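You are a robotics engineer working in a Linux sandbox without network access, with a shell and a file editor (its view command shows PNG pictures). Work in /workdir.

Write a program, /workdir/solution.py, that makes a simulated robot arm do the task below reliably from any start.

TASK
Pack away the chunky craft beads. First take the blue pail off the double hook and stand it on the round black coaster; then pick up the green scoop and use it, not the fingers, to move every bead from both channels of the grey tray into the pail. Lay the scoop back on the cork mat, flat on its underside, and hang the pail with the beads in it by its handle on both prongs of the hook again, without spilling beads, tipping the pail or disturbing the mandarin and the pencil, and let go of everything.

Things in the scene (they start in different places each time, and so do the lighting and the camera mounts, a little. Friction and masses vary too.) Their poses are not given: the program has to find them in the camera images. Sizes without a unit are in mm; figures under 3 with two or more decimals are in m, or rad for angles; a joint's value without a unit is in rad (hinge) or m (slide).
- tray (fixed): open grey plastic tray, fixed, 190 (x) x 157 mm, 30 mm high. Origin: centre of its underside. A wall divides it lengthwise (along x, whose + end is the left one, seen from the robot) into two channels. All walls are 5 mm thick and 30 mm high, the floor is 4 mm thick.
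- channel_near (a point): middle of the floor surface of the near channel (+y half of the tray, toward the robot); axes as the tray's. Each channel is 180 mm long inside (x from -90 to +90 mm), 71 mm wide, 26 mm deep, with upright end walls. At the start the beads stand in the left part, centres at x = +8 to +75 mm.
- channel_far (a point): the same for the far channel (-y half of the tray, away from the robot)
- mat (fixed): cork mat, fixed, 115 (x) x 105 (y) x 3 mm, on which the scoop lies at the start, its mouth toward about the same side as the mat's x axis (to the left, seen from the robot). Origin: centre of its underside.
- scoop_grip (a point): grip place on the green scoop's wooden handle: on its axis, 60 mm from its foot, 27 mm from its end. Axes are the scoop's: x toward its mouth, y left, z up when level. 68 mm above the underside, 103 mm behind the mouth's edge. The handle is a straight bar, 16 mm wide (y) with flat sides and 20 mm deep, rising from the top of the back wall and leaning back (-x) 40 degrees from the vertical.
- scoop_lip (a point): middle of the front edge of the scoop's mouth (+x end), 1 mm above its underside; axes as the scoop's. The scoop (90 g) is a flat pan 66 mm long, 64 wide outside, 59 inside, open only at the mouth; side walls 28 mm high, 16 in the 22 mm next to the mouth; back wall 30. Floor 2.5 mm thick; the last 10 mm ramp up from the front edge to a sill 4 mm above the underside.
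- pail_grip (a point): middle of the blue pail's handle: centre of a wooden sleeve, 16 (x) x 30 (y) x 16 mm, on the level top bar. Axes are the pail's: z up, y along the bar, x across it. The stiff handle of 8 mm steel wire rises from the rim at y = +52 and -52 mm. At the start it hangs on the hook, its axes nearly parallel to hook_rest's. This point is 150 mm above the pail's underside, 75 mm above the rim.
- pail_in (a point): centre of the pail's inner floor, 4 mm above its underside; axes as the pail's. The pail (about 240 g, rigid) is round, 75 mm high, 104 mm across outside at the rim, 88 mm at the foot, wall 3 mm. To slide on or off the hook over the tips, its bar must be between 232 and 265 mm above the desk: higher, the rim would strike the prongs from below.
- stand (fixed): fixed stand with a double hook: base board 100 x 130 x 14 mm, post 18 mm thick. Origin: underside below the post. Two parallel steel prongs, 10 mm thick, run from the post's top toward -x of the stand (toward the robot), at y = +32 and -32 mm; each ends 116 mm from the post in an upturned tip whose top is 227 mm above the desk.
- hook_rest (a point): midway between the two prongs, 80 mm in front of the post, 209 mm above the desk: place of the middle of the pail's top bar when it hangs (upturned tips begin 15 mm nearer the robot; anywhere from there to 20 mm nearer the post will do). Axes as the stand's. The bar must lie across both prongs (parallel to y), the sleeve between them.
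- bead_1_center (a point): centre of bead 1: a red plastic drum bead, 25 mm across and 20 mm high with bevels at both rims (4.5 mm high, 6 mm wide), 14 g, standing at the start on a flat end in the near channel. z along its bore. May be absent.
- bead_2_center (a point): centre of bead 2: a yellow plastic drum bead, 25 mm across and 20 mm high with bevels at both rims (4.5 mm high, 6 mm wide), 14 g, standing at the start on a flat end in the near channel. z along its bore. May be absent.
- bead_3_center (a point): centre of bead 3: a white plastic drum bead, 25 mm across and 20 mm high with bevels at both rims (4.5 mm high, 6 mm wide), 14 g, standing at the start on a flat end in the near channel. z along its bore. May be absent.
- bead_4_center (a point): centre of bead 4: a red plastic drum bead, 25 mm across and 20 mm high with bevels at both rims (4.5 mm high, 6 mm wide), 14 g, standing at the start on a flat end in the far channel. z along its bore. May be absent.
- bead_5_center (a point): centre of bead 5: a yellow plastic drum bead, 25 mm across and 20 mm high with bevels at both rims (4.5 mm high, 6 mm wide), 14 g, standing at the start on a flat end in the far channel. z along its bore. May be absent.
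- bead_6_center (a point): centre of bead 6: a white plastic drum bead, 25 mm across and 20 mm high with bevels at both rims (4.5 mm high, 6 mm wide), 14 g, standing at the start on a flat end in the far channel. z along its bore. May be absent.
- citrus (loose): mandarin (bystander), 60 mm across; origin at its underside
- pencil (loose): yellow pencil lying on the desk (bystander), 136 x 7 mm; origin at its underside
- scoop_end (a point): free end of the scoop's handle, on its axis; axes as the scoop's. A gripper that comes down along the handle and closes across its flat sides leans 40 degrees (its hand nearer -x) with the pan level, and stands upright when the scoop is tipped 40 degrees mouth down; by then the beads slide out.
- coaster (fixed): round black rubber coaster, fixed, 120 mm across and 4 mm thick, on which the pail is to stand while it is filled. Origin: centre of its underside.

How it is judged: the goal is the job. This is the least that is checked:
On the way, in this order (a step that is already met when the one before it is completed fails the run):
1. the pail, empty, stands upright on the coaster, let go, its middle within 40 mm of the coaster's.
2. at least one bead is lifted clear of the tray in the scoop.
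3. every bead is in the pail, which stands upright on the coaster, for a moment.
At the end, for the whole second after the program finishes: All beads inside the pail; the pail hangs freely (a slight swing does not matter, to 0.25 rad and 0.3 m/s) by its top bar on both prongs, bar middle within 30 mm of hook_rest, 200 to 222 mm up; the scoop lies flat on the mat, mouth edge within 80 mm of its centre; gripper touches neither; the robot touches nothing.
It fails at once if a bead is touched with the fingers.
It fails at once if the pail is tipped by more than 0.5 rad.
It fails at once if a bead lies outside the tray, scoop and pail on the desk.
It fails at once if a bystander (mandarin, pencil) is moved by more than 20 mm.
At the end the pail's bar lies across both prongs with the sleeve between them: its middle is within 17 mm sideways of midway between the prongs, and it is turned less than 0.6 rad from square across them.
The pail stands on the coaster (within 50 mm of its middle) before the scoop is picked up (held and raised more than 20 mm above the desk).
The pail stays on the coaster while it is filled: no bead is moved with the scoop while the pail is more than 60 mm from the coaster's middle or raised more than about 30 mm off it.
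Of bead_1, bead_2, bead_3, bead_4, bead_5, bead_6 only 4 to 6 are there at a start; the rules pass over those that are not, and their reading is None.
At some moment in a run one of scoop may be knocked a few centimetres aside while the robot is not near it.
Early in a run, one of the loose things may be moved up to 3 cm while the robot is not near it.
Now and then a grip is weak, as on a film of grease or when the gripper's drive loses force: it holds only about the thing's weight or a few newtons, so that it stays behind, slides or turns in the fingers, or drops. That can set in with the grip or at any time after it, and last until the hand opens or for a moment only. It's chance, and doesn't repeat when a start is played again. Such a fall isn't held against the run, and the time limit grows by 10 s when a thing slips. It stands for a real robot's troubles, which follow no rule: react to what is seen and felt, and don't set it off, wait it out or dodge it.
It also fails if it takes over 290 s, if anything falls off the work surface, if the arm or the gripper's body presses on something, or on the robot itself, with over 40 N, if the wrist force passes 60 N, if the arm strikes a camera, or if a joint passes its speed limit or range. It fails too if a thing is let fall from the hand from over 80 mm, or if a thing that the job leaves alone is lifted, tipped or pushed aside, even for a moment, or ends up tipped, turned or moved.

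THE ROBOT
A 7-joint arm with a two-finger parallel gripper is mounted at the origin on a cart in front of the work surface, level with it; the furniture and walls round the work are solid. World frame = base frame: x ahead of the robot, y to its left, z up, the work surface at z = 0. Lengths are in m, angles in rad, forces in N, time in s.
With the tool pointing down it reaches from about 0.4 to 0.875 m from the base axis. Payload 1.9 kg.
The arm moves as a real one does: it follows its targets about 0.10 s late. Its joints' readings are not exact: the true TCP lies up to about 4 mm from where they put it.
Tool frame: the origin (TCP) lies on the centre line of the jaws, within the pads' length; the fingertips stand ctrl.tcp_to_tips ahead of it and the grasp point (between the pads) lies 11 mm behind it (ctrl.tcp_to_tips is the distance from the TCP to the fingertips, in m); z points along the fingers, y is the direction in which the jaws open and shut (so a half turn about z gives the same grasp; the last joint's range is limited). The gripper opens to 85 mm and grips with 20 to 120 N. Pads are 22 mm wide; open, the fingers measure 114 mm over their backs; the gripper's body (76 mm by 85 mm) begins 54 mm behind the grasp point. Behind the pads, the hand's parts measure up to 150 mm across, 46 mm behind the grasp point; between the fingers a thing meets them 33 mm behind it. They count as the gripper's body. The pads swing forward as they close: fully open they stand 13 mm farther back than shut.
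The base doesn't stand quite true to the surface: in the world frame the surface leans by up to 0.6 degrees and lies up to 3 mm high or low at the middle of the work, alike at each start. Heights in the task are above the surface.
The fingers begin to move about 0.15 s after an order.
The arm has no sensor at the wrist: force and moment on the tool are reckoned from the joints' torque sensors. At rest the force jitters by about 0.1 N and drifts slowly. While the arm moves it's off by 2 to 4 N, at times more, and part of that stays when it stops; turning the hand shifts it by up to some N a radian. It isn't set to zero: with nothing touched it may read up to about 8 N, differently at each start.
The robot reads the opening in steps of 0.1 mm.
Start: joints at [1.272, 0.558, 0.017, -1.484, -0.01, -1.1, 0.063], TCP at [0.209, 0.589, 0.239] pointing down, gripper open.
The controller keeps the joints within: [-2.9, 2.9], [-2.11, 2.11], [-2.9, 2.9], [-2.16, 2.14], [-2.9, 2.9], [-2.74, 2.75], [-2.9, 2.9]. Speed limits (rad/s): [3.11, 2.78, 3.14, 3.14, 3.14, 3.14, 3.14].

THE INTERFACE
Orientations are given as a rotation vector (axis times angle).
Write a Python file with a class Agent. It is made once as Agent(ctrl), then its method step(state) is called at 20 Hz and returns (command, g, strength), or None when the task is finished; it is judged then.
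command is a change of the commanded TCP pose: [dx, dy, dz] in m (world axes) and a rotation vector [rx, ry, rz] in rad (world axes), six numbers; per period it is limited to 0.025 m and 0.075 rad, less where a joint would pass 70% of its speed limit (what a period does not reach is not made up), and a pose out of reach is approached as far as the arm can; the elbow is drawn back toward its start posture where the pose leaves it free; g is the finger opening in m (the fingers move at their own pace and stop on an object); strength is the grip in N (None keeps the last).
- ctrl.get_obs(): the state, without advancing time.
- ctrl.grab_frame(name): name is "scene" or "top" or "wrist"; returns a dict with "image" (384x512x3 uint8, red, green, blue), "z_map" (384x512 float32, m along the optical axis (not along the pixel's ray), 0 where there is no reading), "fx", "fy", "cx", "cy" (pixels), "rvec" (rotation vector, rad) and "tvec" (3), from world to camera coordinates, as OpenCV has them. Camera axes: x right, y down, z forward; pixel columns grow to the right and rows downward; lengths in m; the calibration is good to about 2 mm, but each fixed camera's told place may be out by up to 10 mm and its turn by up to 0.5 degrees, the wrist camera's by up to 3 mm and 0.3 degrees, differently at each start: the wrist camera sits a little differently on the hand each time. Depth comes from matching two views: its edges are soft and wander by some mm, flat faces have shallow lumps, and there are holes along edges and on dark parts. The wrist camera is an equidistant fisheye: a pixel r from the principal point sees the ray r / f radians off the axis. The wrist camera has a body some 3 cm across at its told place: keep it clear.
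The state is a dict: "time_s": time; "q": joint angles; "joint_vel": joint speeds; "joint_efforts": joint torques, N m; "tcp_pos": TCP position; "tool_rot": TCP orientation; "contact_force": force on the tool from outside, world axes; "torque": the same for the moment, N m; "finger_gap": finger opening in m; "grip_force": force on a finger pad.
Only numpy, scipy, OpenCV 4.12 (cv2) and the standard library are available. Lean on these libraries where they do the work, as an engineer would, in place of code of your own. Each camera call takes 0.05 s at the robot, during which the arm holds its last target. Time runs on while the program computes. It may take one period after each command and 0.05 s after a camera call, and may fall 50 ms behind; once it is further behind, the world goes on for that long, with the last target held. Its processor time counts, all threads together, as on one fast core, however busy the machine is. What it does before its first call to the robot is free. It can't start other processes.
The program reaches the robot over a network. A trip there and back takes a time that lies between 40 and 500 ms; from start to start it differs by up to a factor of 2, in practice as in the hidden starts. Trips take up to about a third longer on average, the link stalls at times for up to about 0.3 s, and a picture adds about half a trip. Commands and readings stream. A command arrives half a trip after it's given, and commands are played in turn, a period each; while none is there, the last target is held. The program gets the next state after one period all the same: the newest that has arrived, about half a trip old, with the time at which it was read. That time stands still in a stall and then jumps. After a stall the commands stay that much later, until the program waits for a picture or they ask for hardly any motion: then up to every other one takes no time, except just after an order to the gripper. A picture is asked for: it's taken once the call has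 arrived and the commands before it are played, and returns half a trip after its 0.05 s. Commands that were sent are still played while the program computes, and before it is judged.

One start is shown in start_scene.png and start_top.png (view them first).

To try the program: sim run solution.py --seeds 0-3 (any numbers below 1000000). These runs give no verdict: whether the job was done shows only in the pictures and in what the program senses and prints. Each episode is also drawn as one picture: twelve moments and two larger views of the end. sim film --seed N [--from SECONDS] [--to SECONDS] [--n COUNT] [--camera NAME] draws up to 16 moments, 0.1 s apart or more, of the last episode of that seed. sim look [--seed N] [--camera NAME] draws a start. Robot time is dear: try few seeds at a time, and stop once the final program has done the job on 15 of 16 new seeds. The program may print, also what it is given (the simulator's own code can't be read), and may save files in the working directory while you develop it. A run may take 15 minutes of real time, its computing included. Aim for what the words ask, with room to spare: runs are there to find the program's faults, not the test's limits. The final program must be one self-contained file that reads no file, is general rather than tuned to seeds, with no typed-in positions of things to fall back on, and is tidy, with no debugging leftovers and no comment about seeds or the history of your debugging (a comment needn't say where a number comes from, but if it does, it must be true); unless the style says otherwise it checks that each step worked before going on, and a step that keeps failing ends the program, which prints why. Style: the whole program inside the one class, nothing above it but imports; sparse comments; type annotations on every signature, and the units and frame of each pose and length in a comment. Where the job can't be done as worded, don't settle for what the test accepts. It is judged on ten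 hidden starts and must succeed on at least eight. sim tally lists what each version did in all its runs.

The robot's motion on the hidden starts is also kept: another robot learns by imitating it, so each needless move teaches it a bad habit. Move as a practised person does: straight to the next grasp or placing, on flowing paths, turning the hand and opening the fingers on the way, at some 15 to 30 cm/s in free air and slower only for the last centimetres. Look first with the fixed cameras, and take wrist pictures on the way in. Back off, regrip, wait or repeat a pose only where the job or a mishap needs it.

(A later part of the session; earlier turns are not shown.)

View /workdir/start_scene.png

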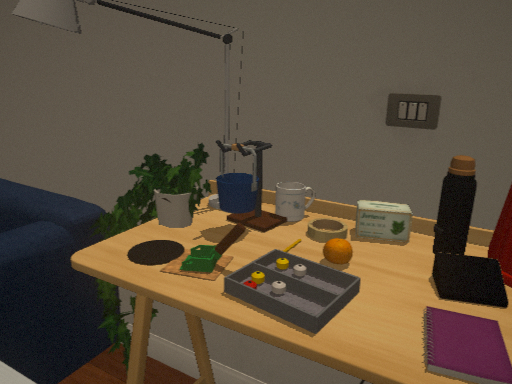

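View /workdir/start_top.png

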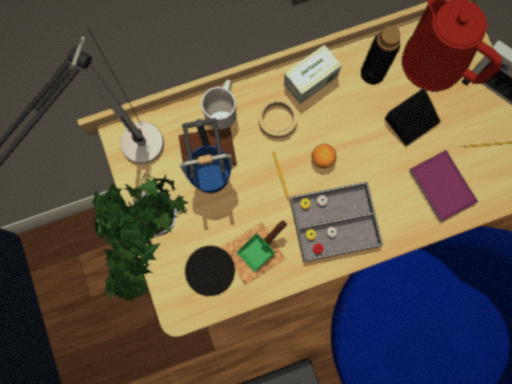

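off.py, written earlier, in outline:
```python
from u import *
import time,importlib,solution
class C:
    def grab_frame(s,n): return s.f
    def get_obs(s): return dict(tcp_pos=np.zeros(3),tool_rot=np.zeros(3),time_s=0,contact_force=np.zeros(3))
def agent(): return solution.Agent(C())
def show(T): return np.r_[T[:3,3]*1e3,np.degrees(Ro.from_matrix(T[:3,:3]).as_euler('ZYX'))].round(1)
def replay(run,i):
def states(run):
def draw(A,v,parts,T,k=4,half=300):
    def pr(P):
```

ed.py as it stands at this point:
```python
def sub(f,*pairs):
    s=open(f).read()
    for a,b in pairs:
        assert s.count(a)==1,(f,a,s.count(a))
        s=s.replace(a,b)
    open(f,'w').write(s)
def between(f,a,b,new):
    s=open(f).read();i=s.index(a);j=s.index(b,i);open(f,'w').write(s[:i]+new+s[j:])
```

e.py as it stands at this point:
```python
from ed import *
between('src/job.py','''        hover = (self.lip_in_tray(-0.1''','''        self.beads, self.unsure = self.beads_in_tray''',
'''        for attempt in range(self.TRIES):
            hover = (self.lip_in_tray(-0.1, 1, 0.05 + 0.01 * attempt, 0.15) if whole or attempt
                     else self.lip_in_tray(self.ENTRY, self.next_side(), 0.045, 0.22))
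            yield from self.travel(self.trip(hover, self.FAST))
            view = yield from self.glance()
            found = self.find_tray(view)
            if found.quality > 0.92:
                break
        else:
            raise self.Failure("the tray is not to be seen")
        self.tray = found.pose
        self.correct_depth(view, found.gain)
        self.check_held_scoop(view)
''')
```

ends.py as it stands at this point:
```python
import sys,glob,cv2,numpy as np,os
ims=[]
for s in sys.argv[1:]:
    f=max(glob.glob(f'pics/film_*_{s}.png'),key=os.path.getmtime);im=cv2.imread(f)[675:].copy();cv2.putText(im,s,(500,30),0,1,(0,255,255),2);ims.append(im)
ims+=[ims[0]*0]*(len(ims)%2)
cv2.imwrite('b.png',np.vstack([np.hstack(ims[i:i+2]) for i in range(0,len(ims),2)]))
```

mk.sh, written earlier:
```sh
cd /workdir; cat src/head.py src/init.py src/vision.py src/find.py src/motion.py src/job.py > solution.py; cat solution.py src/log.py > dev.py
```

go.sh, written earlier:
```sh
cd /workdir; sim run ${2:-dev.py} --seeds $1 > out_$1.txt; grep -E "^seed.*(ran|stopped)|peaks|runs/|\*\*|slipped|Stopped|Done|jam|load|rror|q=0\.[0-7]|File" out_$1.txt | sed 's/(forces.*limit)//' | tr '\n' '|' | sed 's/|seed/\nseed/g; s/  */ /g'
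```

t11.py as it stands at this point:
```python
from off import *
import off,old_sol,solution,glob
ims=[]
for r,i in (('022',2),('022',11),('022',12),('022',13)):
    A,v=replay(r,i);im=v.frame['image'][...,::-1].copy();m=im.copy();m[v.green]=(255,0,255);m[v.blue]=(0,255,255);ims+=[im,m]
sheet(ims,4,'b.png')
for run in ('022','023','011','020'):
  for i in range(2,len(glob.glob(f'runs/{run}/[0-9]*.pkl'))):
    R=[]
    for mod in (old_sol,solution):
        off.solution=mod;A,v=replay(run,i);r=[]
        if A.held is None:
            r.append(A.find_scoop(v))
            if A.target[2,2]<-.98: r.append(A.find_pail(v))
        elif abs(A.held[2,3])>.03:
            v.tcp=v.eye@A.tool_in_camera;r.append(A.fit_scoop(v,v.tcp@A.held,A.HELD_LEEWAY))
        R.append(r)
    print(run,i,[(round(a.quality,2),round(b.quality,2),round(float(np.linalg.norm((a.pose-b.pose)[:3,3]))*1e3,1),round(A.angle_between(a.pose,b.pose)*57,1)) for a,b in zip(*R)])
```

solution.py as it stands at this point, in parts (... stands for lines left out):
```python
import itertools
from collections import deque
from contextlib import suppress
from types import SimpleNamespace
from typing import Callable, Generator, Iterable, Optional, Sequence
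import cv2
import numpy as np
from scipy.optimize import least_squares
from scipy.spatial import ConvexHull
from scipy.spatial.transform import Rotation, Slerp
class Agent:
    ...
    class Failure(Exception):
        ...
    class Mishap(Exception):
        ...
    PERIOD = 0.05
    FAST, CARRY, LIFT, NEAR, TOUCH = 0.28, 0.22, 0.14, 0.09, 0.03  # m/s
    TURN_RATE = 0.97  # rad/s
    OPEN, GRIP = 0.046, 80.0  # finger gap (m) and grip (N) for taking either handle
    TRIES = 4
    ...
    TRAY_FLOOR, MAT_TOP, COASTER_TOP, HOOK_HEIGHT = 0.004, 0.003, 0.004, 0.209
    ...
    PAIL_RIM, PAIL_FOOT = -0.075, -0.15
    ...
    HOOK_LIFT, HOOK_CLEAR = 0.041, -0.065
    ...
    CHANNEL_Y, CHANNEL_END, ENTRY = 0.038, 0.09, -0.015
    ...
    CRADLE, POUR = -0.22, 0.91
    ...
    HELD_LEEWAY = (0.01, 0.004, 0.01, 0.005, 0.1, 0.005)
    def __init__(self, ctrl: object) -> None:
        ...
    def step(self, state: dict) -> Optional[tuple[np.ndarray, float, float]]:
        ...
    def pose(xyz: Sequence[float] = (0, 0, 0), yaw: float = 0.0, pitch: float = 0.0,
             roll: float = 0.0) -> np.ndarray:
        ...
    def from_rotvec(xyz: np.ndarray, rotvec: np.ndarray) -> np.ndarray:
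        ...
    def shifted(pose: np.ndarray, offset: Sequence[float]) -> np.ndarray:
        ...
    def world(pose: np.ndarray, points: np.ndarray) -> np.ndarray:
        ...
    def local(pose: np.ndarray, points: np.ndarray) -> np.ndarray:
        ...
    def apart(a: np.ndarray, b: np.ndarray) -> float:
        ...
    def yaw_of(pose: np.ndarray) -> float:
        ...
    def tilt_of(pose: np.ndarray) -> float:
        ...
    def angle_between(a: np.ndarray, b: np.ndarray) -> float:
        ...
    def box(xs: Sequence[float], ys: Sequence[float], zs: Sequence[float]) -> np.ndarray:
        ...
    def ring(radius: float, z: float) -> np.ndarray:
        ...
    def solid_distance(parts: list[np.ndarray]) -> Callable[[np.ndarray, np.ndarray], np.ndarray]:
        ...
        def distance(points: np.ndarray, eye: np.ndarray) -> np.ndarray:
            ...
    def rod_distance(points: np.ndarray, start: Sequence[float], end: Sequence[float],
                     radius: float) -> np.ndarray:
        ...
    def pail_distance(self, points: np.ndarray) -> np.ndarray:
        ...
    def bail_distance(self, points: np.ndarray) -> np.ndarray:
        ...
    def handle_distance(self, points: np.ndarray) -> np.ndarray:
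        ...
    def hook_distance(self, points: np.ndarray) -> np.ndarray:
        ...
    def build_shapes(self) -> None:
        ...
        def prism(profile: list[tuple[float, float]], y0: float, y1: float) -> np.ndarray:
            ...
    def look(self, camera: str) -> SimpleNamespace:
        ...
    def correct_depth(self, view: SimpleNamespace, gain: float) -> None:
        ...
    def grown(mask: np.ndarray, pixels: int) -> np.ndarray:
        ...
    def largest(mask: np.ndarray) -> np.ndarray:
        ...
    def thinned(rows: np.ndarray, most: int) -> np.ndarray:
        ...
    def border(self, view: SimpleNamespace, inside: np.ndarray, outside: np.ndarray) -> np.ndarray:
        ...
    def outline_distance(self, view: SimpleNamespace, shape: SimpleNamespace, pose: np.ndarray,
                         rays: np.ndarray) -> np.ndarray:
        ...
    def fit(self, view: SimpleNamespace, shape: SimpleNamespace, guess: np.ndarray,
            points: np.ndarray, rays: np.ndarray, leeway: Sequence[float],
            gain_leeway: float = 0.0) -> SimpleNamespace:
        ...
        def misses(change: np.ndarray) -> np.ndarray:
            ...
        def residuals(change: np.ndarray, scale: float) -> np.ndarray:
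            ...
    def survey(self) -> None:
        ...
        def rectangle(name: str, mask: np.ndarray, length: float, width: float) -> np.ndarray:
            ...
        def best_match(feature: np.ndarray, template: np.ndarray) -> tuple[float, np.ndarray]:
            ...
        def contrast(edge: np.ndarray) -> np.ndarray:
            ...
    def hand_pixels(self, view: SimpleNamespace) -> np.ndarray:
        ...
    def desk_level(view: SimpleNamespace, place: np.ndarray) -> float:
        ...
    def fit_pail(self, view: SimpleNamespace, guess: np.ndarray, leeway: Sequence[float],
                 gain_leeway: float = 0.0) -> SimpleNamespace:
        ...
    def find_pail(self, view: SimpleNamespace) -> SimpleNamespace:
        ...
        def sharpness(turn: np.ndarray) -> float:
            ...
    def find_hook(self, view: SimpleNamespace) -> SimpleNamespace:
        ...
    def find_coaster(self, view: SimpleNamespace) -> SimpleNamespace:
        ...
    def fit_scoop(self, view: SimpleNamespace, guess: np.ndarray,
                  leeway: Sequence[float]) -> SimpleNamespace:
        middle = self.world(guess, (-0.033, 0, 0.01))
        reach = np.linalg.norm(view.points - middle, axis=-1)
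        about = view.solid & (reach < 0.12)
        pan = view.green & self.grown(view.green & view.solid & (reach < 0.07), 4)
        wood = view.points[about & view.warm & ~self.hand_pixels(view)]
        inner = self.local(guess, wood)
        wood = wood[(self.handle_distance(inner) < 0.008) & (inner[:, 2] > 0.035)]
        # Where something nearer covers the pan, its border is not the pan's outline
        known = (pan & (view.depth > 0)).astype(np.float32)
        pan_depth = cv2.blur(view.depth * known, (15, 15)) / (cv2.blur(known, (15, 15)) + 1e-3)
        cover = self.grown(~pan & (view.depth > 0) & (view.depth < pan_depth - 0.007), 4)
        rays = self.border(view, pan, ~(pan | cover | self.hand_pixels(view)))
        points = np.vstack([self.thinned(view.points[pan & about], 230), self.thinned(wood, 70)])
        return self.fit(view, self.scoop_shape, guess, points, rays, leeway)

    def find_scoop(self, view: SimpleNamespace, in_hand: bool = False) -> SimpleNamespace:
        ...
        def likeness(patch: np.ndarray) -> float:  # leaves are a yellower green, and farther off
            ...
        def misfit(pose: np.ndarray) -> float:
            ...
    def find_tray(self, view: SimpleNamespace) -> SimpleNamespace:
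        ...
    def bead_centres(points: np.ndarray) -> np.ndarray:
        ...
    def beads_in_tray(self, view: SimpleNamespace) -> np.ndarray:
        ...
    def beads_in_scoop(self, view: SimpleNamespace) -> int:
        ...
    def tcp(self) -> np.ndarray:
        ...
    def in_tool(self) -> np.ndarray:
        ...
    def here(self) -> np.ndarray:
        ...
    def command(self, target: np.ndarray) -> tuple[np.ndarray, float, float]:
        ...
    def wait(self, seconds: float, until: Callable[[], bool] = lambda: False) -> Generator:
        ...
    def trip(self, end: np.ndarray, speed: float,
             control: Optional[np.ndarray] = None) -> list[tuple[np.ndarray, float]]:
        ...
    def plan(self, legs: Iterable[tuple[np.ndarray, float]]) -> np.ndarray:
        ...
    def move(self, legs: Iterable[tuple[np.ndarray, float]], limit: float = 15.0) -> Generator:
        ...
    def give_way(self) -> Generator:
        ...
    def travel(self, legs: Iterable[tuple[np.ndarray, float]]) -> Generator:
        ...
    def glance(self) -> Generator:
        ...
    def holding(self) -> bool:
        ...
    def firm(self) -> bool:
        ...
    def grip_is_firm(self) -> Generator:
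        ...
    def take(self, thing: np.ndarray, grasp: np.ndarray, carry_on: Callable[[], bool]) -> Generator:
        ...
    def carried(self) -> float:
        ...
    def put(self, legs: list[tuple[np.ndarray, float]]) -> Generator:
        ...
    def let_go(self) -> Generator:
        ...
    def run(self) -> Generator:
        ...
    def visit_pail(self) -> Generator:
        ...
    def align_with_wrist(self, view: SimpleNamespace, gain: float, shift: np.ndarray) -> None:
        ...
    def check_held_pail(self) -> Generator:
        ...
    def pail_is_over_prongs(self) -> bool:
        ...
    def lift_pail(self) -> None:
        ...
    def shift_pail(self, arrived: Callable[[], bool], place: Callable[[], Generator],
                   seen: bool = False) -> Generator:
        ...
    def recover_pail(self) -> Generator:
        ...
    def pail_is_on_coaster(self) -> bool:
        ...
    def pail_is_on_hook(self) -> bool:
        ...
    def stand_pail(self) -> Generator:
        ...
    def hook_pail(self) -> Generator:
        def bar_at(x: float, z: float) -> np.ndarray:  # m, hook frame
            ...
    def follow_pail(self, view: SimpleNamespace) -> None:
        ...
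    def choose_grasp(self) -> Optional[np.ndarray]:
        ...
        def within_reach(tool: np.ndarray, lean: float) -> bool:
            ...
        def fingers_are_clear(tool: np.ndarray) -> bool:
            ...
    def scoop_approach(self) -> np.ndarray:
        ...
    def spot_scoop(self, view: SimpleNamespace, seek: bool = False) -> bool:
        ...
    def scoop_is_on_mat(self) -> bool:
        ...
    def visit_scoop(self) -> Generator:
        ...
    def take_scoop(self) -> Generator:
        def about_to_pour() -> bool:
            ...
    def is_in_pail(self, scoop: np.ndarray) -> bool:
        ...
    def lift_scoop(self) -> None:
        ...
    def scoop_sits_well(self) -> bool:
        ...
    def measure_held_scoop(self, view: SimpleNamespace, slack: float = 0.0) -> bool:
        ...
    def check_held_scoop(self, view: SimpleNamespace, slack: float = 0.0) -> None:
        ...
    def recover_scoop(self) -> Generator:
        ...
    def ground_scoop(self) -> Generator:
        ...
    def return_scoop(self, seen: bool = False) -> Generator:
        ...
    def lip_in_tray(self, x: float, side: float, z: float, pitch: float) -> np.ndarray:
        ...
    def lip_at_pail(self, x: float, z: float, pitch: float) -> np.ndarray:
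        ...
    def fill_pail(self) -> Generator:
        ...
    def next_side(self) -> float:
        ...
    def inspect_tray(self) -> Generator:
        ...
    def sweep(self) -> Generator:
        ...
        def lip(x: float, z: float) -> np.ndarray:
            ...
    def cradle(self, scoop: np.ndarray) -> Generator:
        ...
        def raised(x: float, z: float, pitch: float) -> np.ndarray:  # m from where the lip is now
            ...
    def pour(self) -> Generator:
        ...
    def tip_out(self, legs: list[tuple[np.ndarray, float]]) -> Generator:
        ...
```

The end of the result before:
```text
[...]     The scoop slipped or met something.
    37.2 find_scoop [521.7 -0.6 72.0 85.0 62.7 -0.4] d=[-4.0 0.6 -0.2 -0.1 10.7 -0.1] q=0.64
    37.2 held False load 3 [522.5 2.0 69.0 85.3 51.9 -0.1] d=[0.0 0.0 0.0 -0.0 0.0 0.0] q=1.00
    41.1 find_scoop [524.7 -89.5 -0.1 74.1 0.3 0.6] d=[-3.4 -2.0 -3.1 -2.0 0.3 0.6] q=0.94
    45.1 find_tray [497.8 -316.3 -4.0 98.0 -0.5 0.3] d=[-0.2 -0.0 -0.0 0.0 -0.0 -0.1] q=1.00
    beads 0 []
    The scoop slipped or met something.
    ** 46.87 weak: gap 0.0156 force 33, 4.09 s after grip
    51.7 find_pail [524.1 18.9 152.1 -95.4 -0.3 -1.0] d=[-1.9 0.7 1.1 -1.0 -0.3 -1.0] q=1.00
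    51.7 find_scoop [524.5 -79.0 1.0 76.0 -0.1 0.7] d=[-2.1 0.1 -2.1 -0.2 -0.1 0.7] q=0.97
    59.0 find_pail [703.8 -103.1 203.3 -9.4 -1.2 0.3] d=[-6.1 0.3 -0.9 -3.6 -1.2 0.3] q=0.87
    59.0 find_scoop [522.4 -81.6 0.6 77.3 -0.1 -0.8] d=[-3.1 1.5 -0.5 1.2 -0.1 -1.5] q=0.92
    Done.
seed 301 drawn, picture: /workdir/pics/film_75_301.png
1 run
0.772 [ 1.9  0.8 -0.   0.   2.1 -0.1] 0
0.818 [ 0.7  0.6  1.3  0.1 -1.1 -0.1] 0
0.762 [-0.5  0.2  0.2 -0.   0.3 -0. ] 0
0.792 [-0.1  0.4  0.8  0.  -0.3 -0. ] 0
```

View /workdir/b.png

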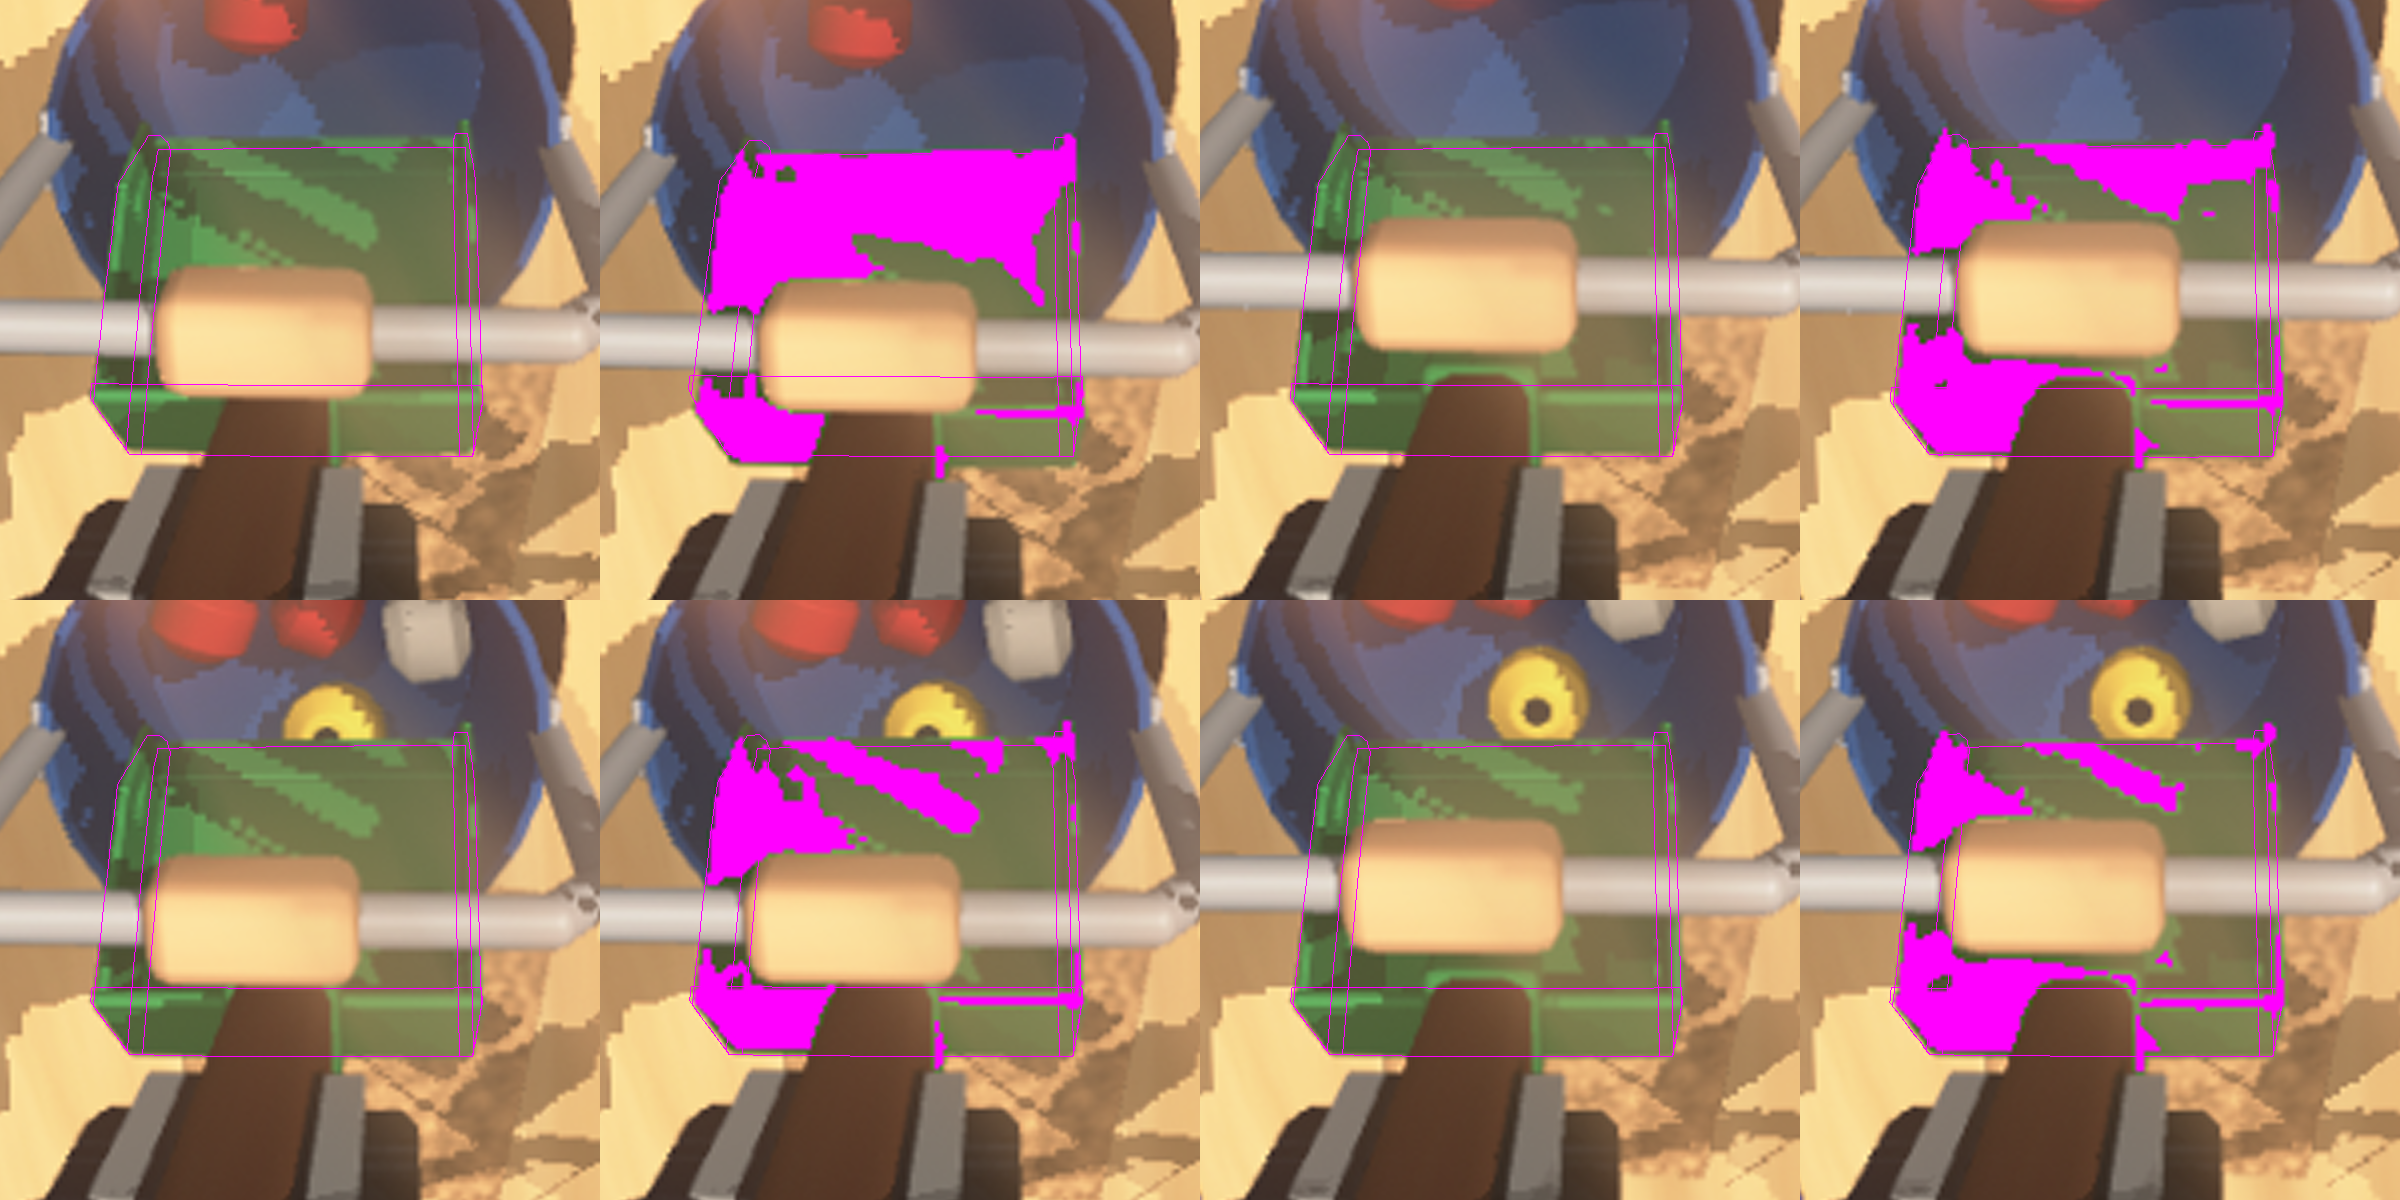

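```bash
cd /workdir && cat > t15.py <<'EOF'
from off import *
import glob
rows=[]
for run in sorted(os.listdir('runs'))[4:]:
    S=[];O=[]
    for f in sorted(glob.glob(f'runs/{run}/[0-9]*.pkl'))[2:]:
        i=int(f[-6:-4]);A,v=replay(run,i)
        if A.held is None or abs(A.held[2,3])<.03: continue
        v.tcp=v.eye@A.tool_in_camera;T=v.tcp@A.held;q=A.local(T,v.points)
        k=v.solid&(abs(q[...,0]+.035)<.022)&(abs(q[...,1])<.024)&(abs(q[...,2]-.002)<.003)
        S.append(v.image[~A.grown(~k,3)])
        d=v.solid&(np.linalg.norm(q,axis=-1)<.16)&(abs(v.points[...,2]+.003)<.004)&v.warm&~A.grown(v.green,8)&(v.image[...,0]<190)
        O.append(v.image[~A.grown(~d,2)])
    if not S: continue
    S=np.vstack(S);O=np.vstack(O);O=O[O[:,1]>1.2*O[:,2]+3]
    k=S[:,1]<1.03*S[:,0]+3
    print(run,'scoop g/r',np.percentile(S[:,1]/S[:,0],(.5,5,50)).round(2),'washed',k.sum(),S[k].mean(0).round() if k.any() else '', 'desk',len(O),np.percentile(O[:,1]/O[:,0],(50,99,99.9)).round(2) if len(O) else '')
EOF
sed -i '2i import os' t15.py; python3 t15.py
```

```text
005 scoop g/r [0.27 2.21 2.39] washed 181 [174. 125.  63.] desk 2504 [0.8  0.82 0.83]
006 scoop g/r [2.3  2.33 2.49] washed 0  desk 4264 [0.8  0.81 0.81]
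007 scoop g/r [1.88 2.1  2.24] washed 0  desk 6618 [0.79 0.81 0.81]
008 scoop g/r [2.32 2.34 2.51] washed 0  desk 11429 [0.96 1.01 1.01]
009 scoop g/r [2.21 2.27 2.48] washed 0  desk 10604 [0.78 0.79 0.8 ]
010 scoop g/r [2.07 2.11 2.4 ] washed 0  desk 2488 [0.76 0.77 0.77]
011 scoop g/r [1.59 1.98 2.17] washed 0  desk 2801 [0.82 0.95 0.95]
012 scoop g/r [2.21 2.23 2.38] washed 0  desk 3096 [0.78 0.8  0.8 ]
013 scoop g/r [2.33 2.36 2.4 ] washed 0  desk 2929 [0.79 0.8  0.8 ]
014 scoop g/r [2.16 2.21 2.48] washed 0  desk 3177 [0.82 0.82 0.83]
015 scoop g/r [1.68 1.9  2.3 ] washed 0  desk 4671 [0.81 0.83 0.83]
016 scoop g/r [1.6  1.74 1.96] washed 0  desk 3422 [0.79 0.81 0.81]
Traceback (most recent call last):
  File "/workdir/t15.py", line 18, in <module>
    print(run,'scoop g/r',np.percentile(S[:,1]/S[:,0],(.5,5,50)).round(2),'washed',k.sum(),S[k].mean(0).round() if k.any() else '', 'desk',len(O),np.percentile(O[:,1]/O[:,0],(50,99,99.9)).round(2) if len(O) else '')
                          ~~~~~~~~~~~~~^^^^^^^^^^^^^^^^^^^^^^^^^
IndexError: index -1 is out of bounds for axis 0 with size 0
```

```bash
cd /workdir && sed -i 's/    k=S\[:,1\]</    if not len(S): continue\n    k=S[:,1]</; s/\[4:\]:/[17:]:/' t15.py; python3 t15.py
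```

```text
018 scoop g/r [1.67 1.93 2.25] washed 0  desk 1198 [0.8  0.82 0.82]
019 scoop g/r [1.67 1.79 1.99] washed 0  desk 3292 [0.79 0.8  0.81]
020 scoop g/r [1.96 2.06 2.21] washed 0  desk 6580 [0.8  0.81 0.81]
021 scoop g/r [1.58 1.75 2.02] washed 0  desk 10001 [0.79 0.81 0.82]
022 scoop g/r [1.18 1.38 2.15] washed 0  desk 6564 [0.79 0.81 0.82]
023 scoop g/r [1.44 1.52 1.93] washed 0  desk 8940 [0.77 0.79 0.79]
024 scoop g/r [2.12 2.14 2.27] washed 0  desk 7013 [0.79 0.8  0.8 ]
025 scoop g/r [2.31 2.33 2.4 ] washed 0  desk 6757 [0.8  0.82 0.82]
026 scoop g/r [2.19 2.25 2.5 ] washed 0  desk 851 [0.81 0.82 0.82]
027 scoop g/r [1.36 1.45 1.76] washed 0  desk 15892 [0.78 0.79 0.8 ]
028 scoop g/r [1.36 1.45 1.71] washed 0  desk 7943 [0.78 0.79 0.8 ]
029 scoop g/r [0.88 1.04 1.69] washed 358 [122. 119.  77.] desk 9029 [0.78 0.8  0.82]
030 scoop g/r [2.32 2.34 2.52] washed 0  desk 385 [0.81 0.82 0.82]
```

```bash
cd /workdir && cp solution.py old_sol.py && cat > e.py <<'EOF'
from ed import *
sub('src/find.py',
('''        rays = self.border(view, pan, ~(pan | cover | self.hand_pixels(view)))
''','''        # Nor is its border with parts of itself that glare has turned olive
        red, green, blue = cv2.split(view.image)
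        olive = (green > 0.86 * red) & (green > 1.2 * blue + 3) & (red < 190)
        olive = self.grown(~self.grown(~olive, 1) & ~self.grown(pan, 1), 2)
        rays = self.border(view, pan, ~(pan | cover | olive | self.hand_pixels(view)))
'''))
EOF
python3 e.py; sh mk.sh; sed -i "s/for run in (.*/for run in ('029','022','008','011','027'):/; s/if A.target\[2,2\]<-.98: r.append(A.find_pail(v))/pass/; s/print(run,i,\(.*\))$/print(run,i,\1,end='; ')/" t11.py; python3 t11.py
```

```text
029 2 [(0.9, 0.94, 0.4, 0.4)]; 029 3 []; 029 4 [(1.0, 1.0, 0.9, 1.1)]; 029 5 [(1.0, 1.0, 0.1, 0.0)]; 029 6 [(0.86, 0.98, 0.6, 0.5)]; 029 7 [(0.77, 0.93, 0.4, 0.3)]; 029 8 [(0.82, 0.97, 0.4, 0.2)]; 029 9 [(0.99, 1.0, 0.0, 0.0)]; 029 10 [(0.88, 0.96, 0.1, 0.0)]; 029 11 [(0.76, 0.97, 1.2, 0.8)]; 029 12 [(0.79, 0.98, 0.8, 0.5)]; 029 13 [(0.94, 0.98, 0.2, 0.3)]; 029 14 [(0.97, 1.0, 0.1, 0.0)]; 029 15 [(0.99, 1.0, 0.0, 0.0)]; 029 16 [(0.97, 0.97, 0.0, 0.0)]; 029 17 []; 029 18 [(0.92, 0.93, 0.3, 0.6)]; 022 2 [(0.83, 0.96, 14.3, 6.0)]; 022 3 []; 022 4 [(1.0, 1.0, 0.0, 0.0)]; 022 5 [(0.99, 1.0, 0.1, 0.0)]; 022 6 [(0.93, 0.92, 0.1, 0.1)]; 022 7 [(0.94, 0.99, 0.1, 0.0)]; 022 8 [(0.99, 0.99, 0.0, 0.0)]; 022 9 [(0.97, 0.97, 0.0, 0.0)]; 022 10 [(0.94, 1.0, 0.1, 0.0)]; 022 11 [(0.95, 0.97, 0.1, 0.0)]; 022 12 []; 022 13 [(0.89, 0.89, 0.0, 0.1)]; 022 14 [(0.99, 1.0, 0.2, 0.2)]; 022 15 [(1.0, 1.0, 0.0, 0.0)]; 022 16 [(0.98, 1.0, 0.2, 0.2)]; 008 2 [(0.95, 0.95, 0.0, 0.0)]; 008 3 []; 008 4 [(1.0, 1.0, 0.2, 0.3)]; 008 5 [(1.0, 1.0, 0.0, 0.0)]; 008 6 [(0.93, 0.93, 0.0, 0.0)]; 008 7 [(0.99, 0.99, 0.1, 0.0)]; 008 8 [(1.0, 1.0, 0.1, 0.0)]; 008 9 [(0.94, 0.93, 0.2, 0.1)]; 008 10 [(1.0, 1.0, 0.0, 0.0)]; 008 11 [(0.99, 0.99, 0.0, 0.0)]; 008 12 []; 008 13 [(0.93, 0.93, 0.0, 0.0)]; 011 2 [(0.94, 0.94, 0.0, 0.0)]; 011 3 []; 011 4 [(1.0, 1.0, 0.0, 0.0)]; 011 5 [(1.0, 1.0, 0.0, 0.0)]; 011 6 [(0.99, 0.99, 0.0, 0.0)]; 011 7 [(1.0, 1.0, 0.1, 0.0)]; 011 8 [(1.0, 1.0, 0.0, 0.0)]; 011 9 [(0.94, 0.94, 0.0, 0.0)]; 011 10 [(1.0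, 1.0, 0.0, 0.0)]; 011 11 [(1.0, 1.0, 0.0, 0.0)]; 011 12 [(1.0, 1.0, 0.0, 0.0)]; 011 13 [(1.0, 1.0, 0.0, 0.0)]; 011 14 [(0.93, 0.93, 0.0, 0.0)]; 011 15 [(1.0, 1.0, 0.0, 0.0)]; 011 16 [(0.99, 0.98, 0.0, 0.0)]; 011 17 [(0.94, 0.94, 0.0, 0.0)]; 011 18 []; 011 19 [(0.96, 0.96, 0.0, 0.0)]; 027 2 [(0.92, 0.92, 0.0, 0.0)]; 027 3 []; 027 4 [(1.0, 1.0, 0.0, 0.0)]; 027 5 [(1.0, 1.0, 0.0, 0.0)]; 027 6 [(1.0, 1.0, 0.0, 0.0)]; 027 7 [(1.0, 1.0, 0.0, 0.0)]; 027 8 [(1.0, 1.0, 0.1, 0.0)]; 027 9 [(0.98, 0.98, 0.0, 0.0)]; 027 10 [(1.0, 1.0, 0.1, 0.0)]; 027 11 [(0.99, 0.99, 0.1, 0.0)]; 027 12 [(0.97, 0.97, 0.3, 0.2)]; 027 13 [(0.91, 0.91, 0.0, 0.0)]; 027 14 [(0.99, 0.99, 0.1, 0.0)]; 027 15 [(0.97, 0.97, 0.1, 0.0)]; 027 16 [(0.91, 0.91, 0.1, 0.0)]; 027 17 [(0.96, 0.96, 0.0, 0.0)]; 027 18 [(1.0, 1.0, 0.0, 0.0)]; 027 19 [(0.96, 0.96, 0.0, 0.0)]; 027 20 []; 027 21 [(0.92, 0.92, 0.0, 0.0)];
```

```bash
cd /workdir && cat > t16.py <<'EOF'
from off import *
import sys
rng=np.random.default_rng(0);yy,xx=np.mgrid[:384,:512]
def get(run,i,veil):
    cam,f,keep,st=load(f'runs/{run}/{i:02d}.pkl');A=agent();A.__dict__.update({k:v for k,v in keep.items() if k!='scoop_grip'})
    f=dict(f);f['image']=np.clip(f['image']+veil[...,None]*np.array([1,.62,.42]),0,255).astype('u1');A.ctrl.f=f;v=A.look(cam);v.tcp=v.eye@A.tool_in_camera;return A,v
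T={'hang':(2,lambda A,v:A.find_pail(v)),'coaster':(2,lambda A,v:A.find_coaster(v)),'scoop':(4,lambda A,v:A.find_scoop(v)),'tray':(5,lambda A,v:A.find_tray(v)),'held':(5,lambda A,v:A.fit_scoop(v,v.tcp@A.held,A.HELD_LEEWAY)),'cradle':(6,lambda A,v:A.fit_scoop(v,v.tcp@A.held,A.HELD_LEEWAY)),'pour':(7,lambda A,v:A.fit_scoop(v,v.tcp@A.held,A.HELD_LEEWAY)),'stand':(11,lambda A,v:A.find_pail(v)),'end':(-1,lambda A,v:A.find_pail(v))}
import glob
for name,(i,fn) in T.items():
    if len(sys.argv)>1 and name not in sys.argv[1:]: continue
    out=[]
    for run in ('007','008','024','025','026','030'):
        k=i if i>0 else len(glob.glob(f'runs/{run}/[0-9]*.pkl'))-1
        A,v=get(run,k,np.zeros((384,512)));ref=fn(A,v)
        for n in range(4):
            veil=20+75*np.exp(-((xx-rng.uniform(190,310))**2+(yy-rng.uniform(110,230))**2)/2/rng.uniform(25,55)**2)
            A,v=get(run,k,veil);f=fn(A,v);out.append((f.quality,np.linalg.norm((f.pose-ref.pose)[:3,3])*1e3,A.angle_between(f.pose,ref.pose)*57))
    o=np.array(out);print(name,'q',np.sort(o[:,0])[[0,1,2,5,12]].round(2),'mm',np.sort(o[:,1])[[-1,-2,-3,-6,-12]].round(1),'deg',np.sort(o[:,2])[[-1,-2,-3,-6,-12]].round(1))
EOF
python3 t16.py
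```

```text
hang q [0.44 0.82 0.83 0.85 0.87] mm [51.5  5.7  5.5  3.8  2.4] deg [45.8  5.4  5.   0.9  0.6]
coaster q [0.84 0.84 0.84 0.87 0.95] mm [0.6 0.6 0.6 0.4 0.1] deg [0. 0. 0. 0. 0.]
scoop q [0.99 0.99 1.   1.   1.  ] mm [1.2 0.9 0.8 0.8 0.4] deg [1.1 1.  0.9 0.8 0.7]
tray q [0.99 0.99 0.99 1.   1.  ] mm [0.6 0.6 0.5 0.4 0.3] deg [0.3 0.1 0.1 0.1 0.1]
held q [0.99 1.   1.   1.   1.  ] mm [0.7 0.6 0.6 0.5 0.3] deg [0.4 0.4 0.4 0.3 0.2]
cradle q [0.91 0.91 0.91 0.92 0.93] mm [0.8 0.8 0.8 0.6 0.4] deg [0.5 0.5 0.5 0.3 0.2]
pour q [0.91 0.91 0.91 0.92 0.92] mm [0.6 0.5 0.4 0.4 0.3] deg [0.4 0.2 0.2 0.2 0.1]
stand q [0.98 0.98 0.98 0.99 1.  ] mm [3.6 3.3 2.9 1.4 0.9] deg [7.7 7.7 7.1 5.5 1.1]
end q [0.57 0.8  0.81 0.81 0.83] mm [62.4  7.4  6.9  2.9  1.4] deg [76.   5.8  3.6  2.9  1.4]
```

```bash
cd /workdir && md5sum solution.py; sh go.sh 400-403 solution.py; python3 ends.py 400 401 402 403
```

View /workdir/b.png

```text
609ba8281941d4d22d675c026214ebfe  solution.py
seed 400: ran (56.71 s, 1.27 s of it while the program computed)| peaks : {'wrist_N': 13.91, 'joint_speed': 0.5}| Done.
seed 401: ran (48.36 s, 1.14 s of it while the program computed)| peaks : {'wrist_N': 17.96, 'joint_speed': 0.53}| Done.
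seed 402: ran (48.37 s, 1.04 s of it while the program computed)| peaks : {'wrist_N': 16.73, 'joint_speed': 0.56}| Done.
seed 403: ran (57.35 s, 1.31 s of it while the program computed)| peaks : {'wrist_N': 30.92, 'joint_speed': 0.63}| Done.|
```

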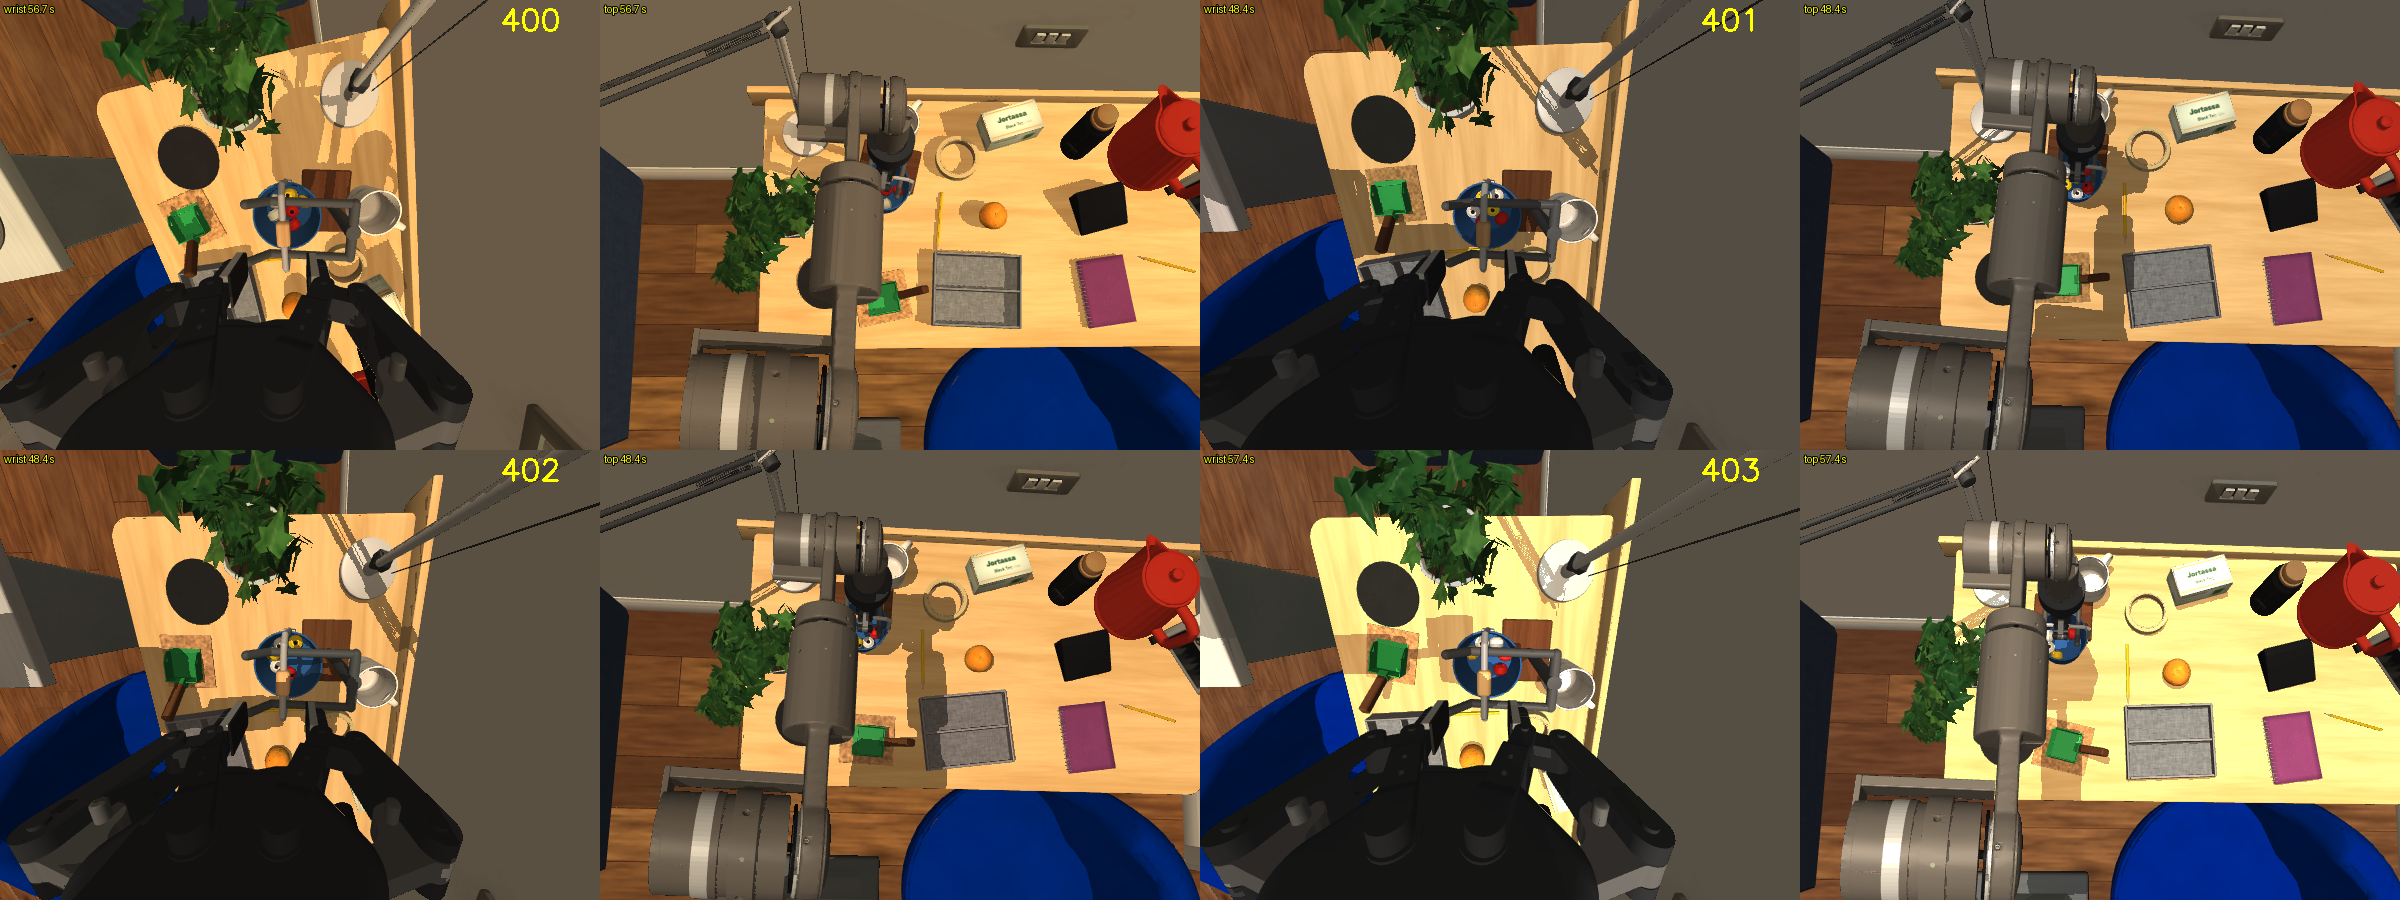

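```bash
cd /workdir && sh go.sh 404-407 solution.py; python3 ends.py 404 405 406 407
```

View /workdir/b.png

```text
seed 404: ran (58.53 s, 1.45 s of it while the program computed)| peaks : {'wrist_N': 35.19, 'joint_speed': 0.58}| The pail slipped or met something.| Done.
seed 405: ran (57.22 s, 1.21 s of it while the program computed)| peaks : {'wrist_N': 40.51, 'joint_speed': 0.61}| The pail slipped or met something.| Done.
seed 406: ran (47.43 s, 1.11 s of it while the program computed)| peaks : {'wrist_N': 16.72, 'joint_speed': 0.51}| Done.
seed 407: ran (58.55 s, 1.3 s of it while the program computed)| peaks : {'wrist_N': 21.15, 'joint_speed': 0.61}| Done.|
```

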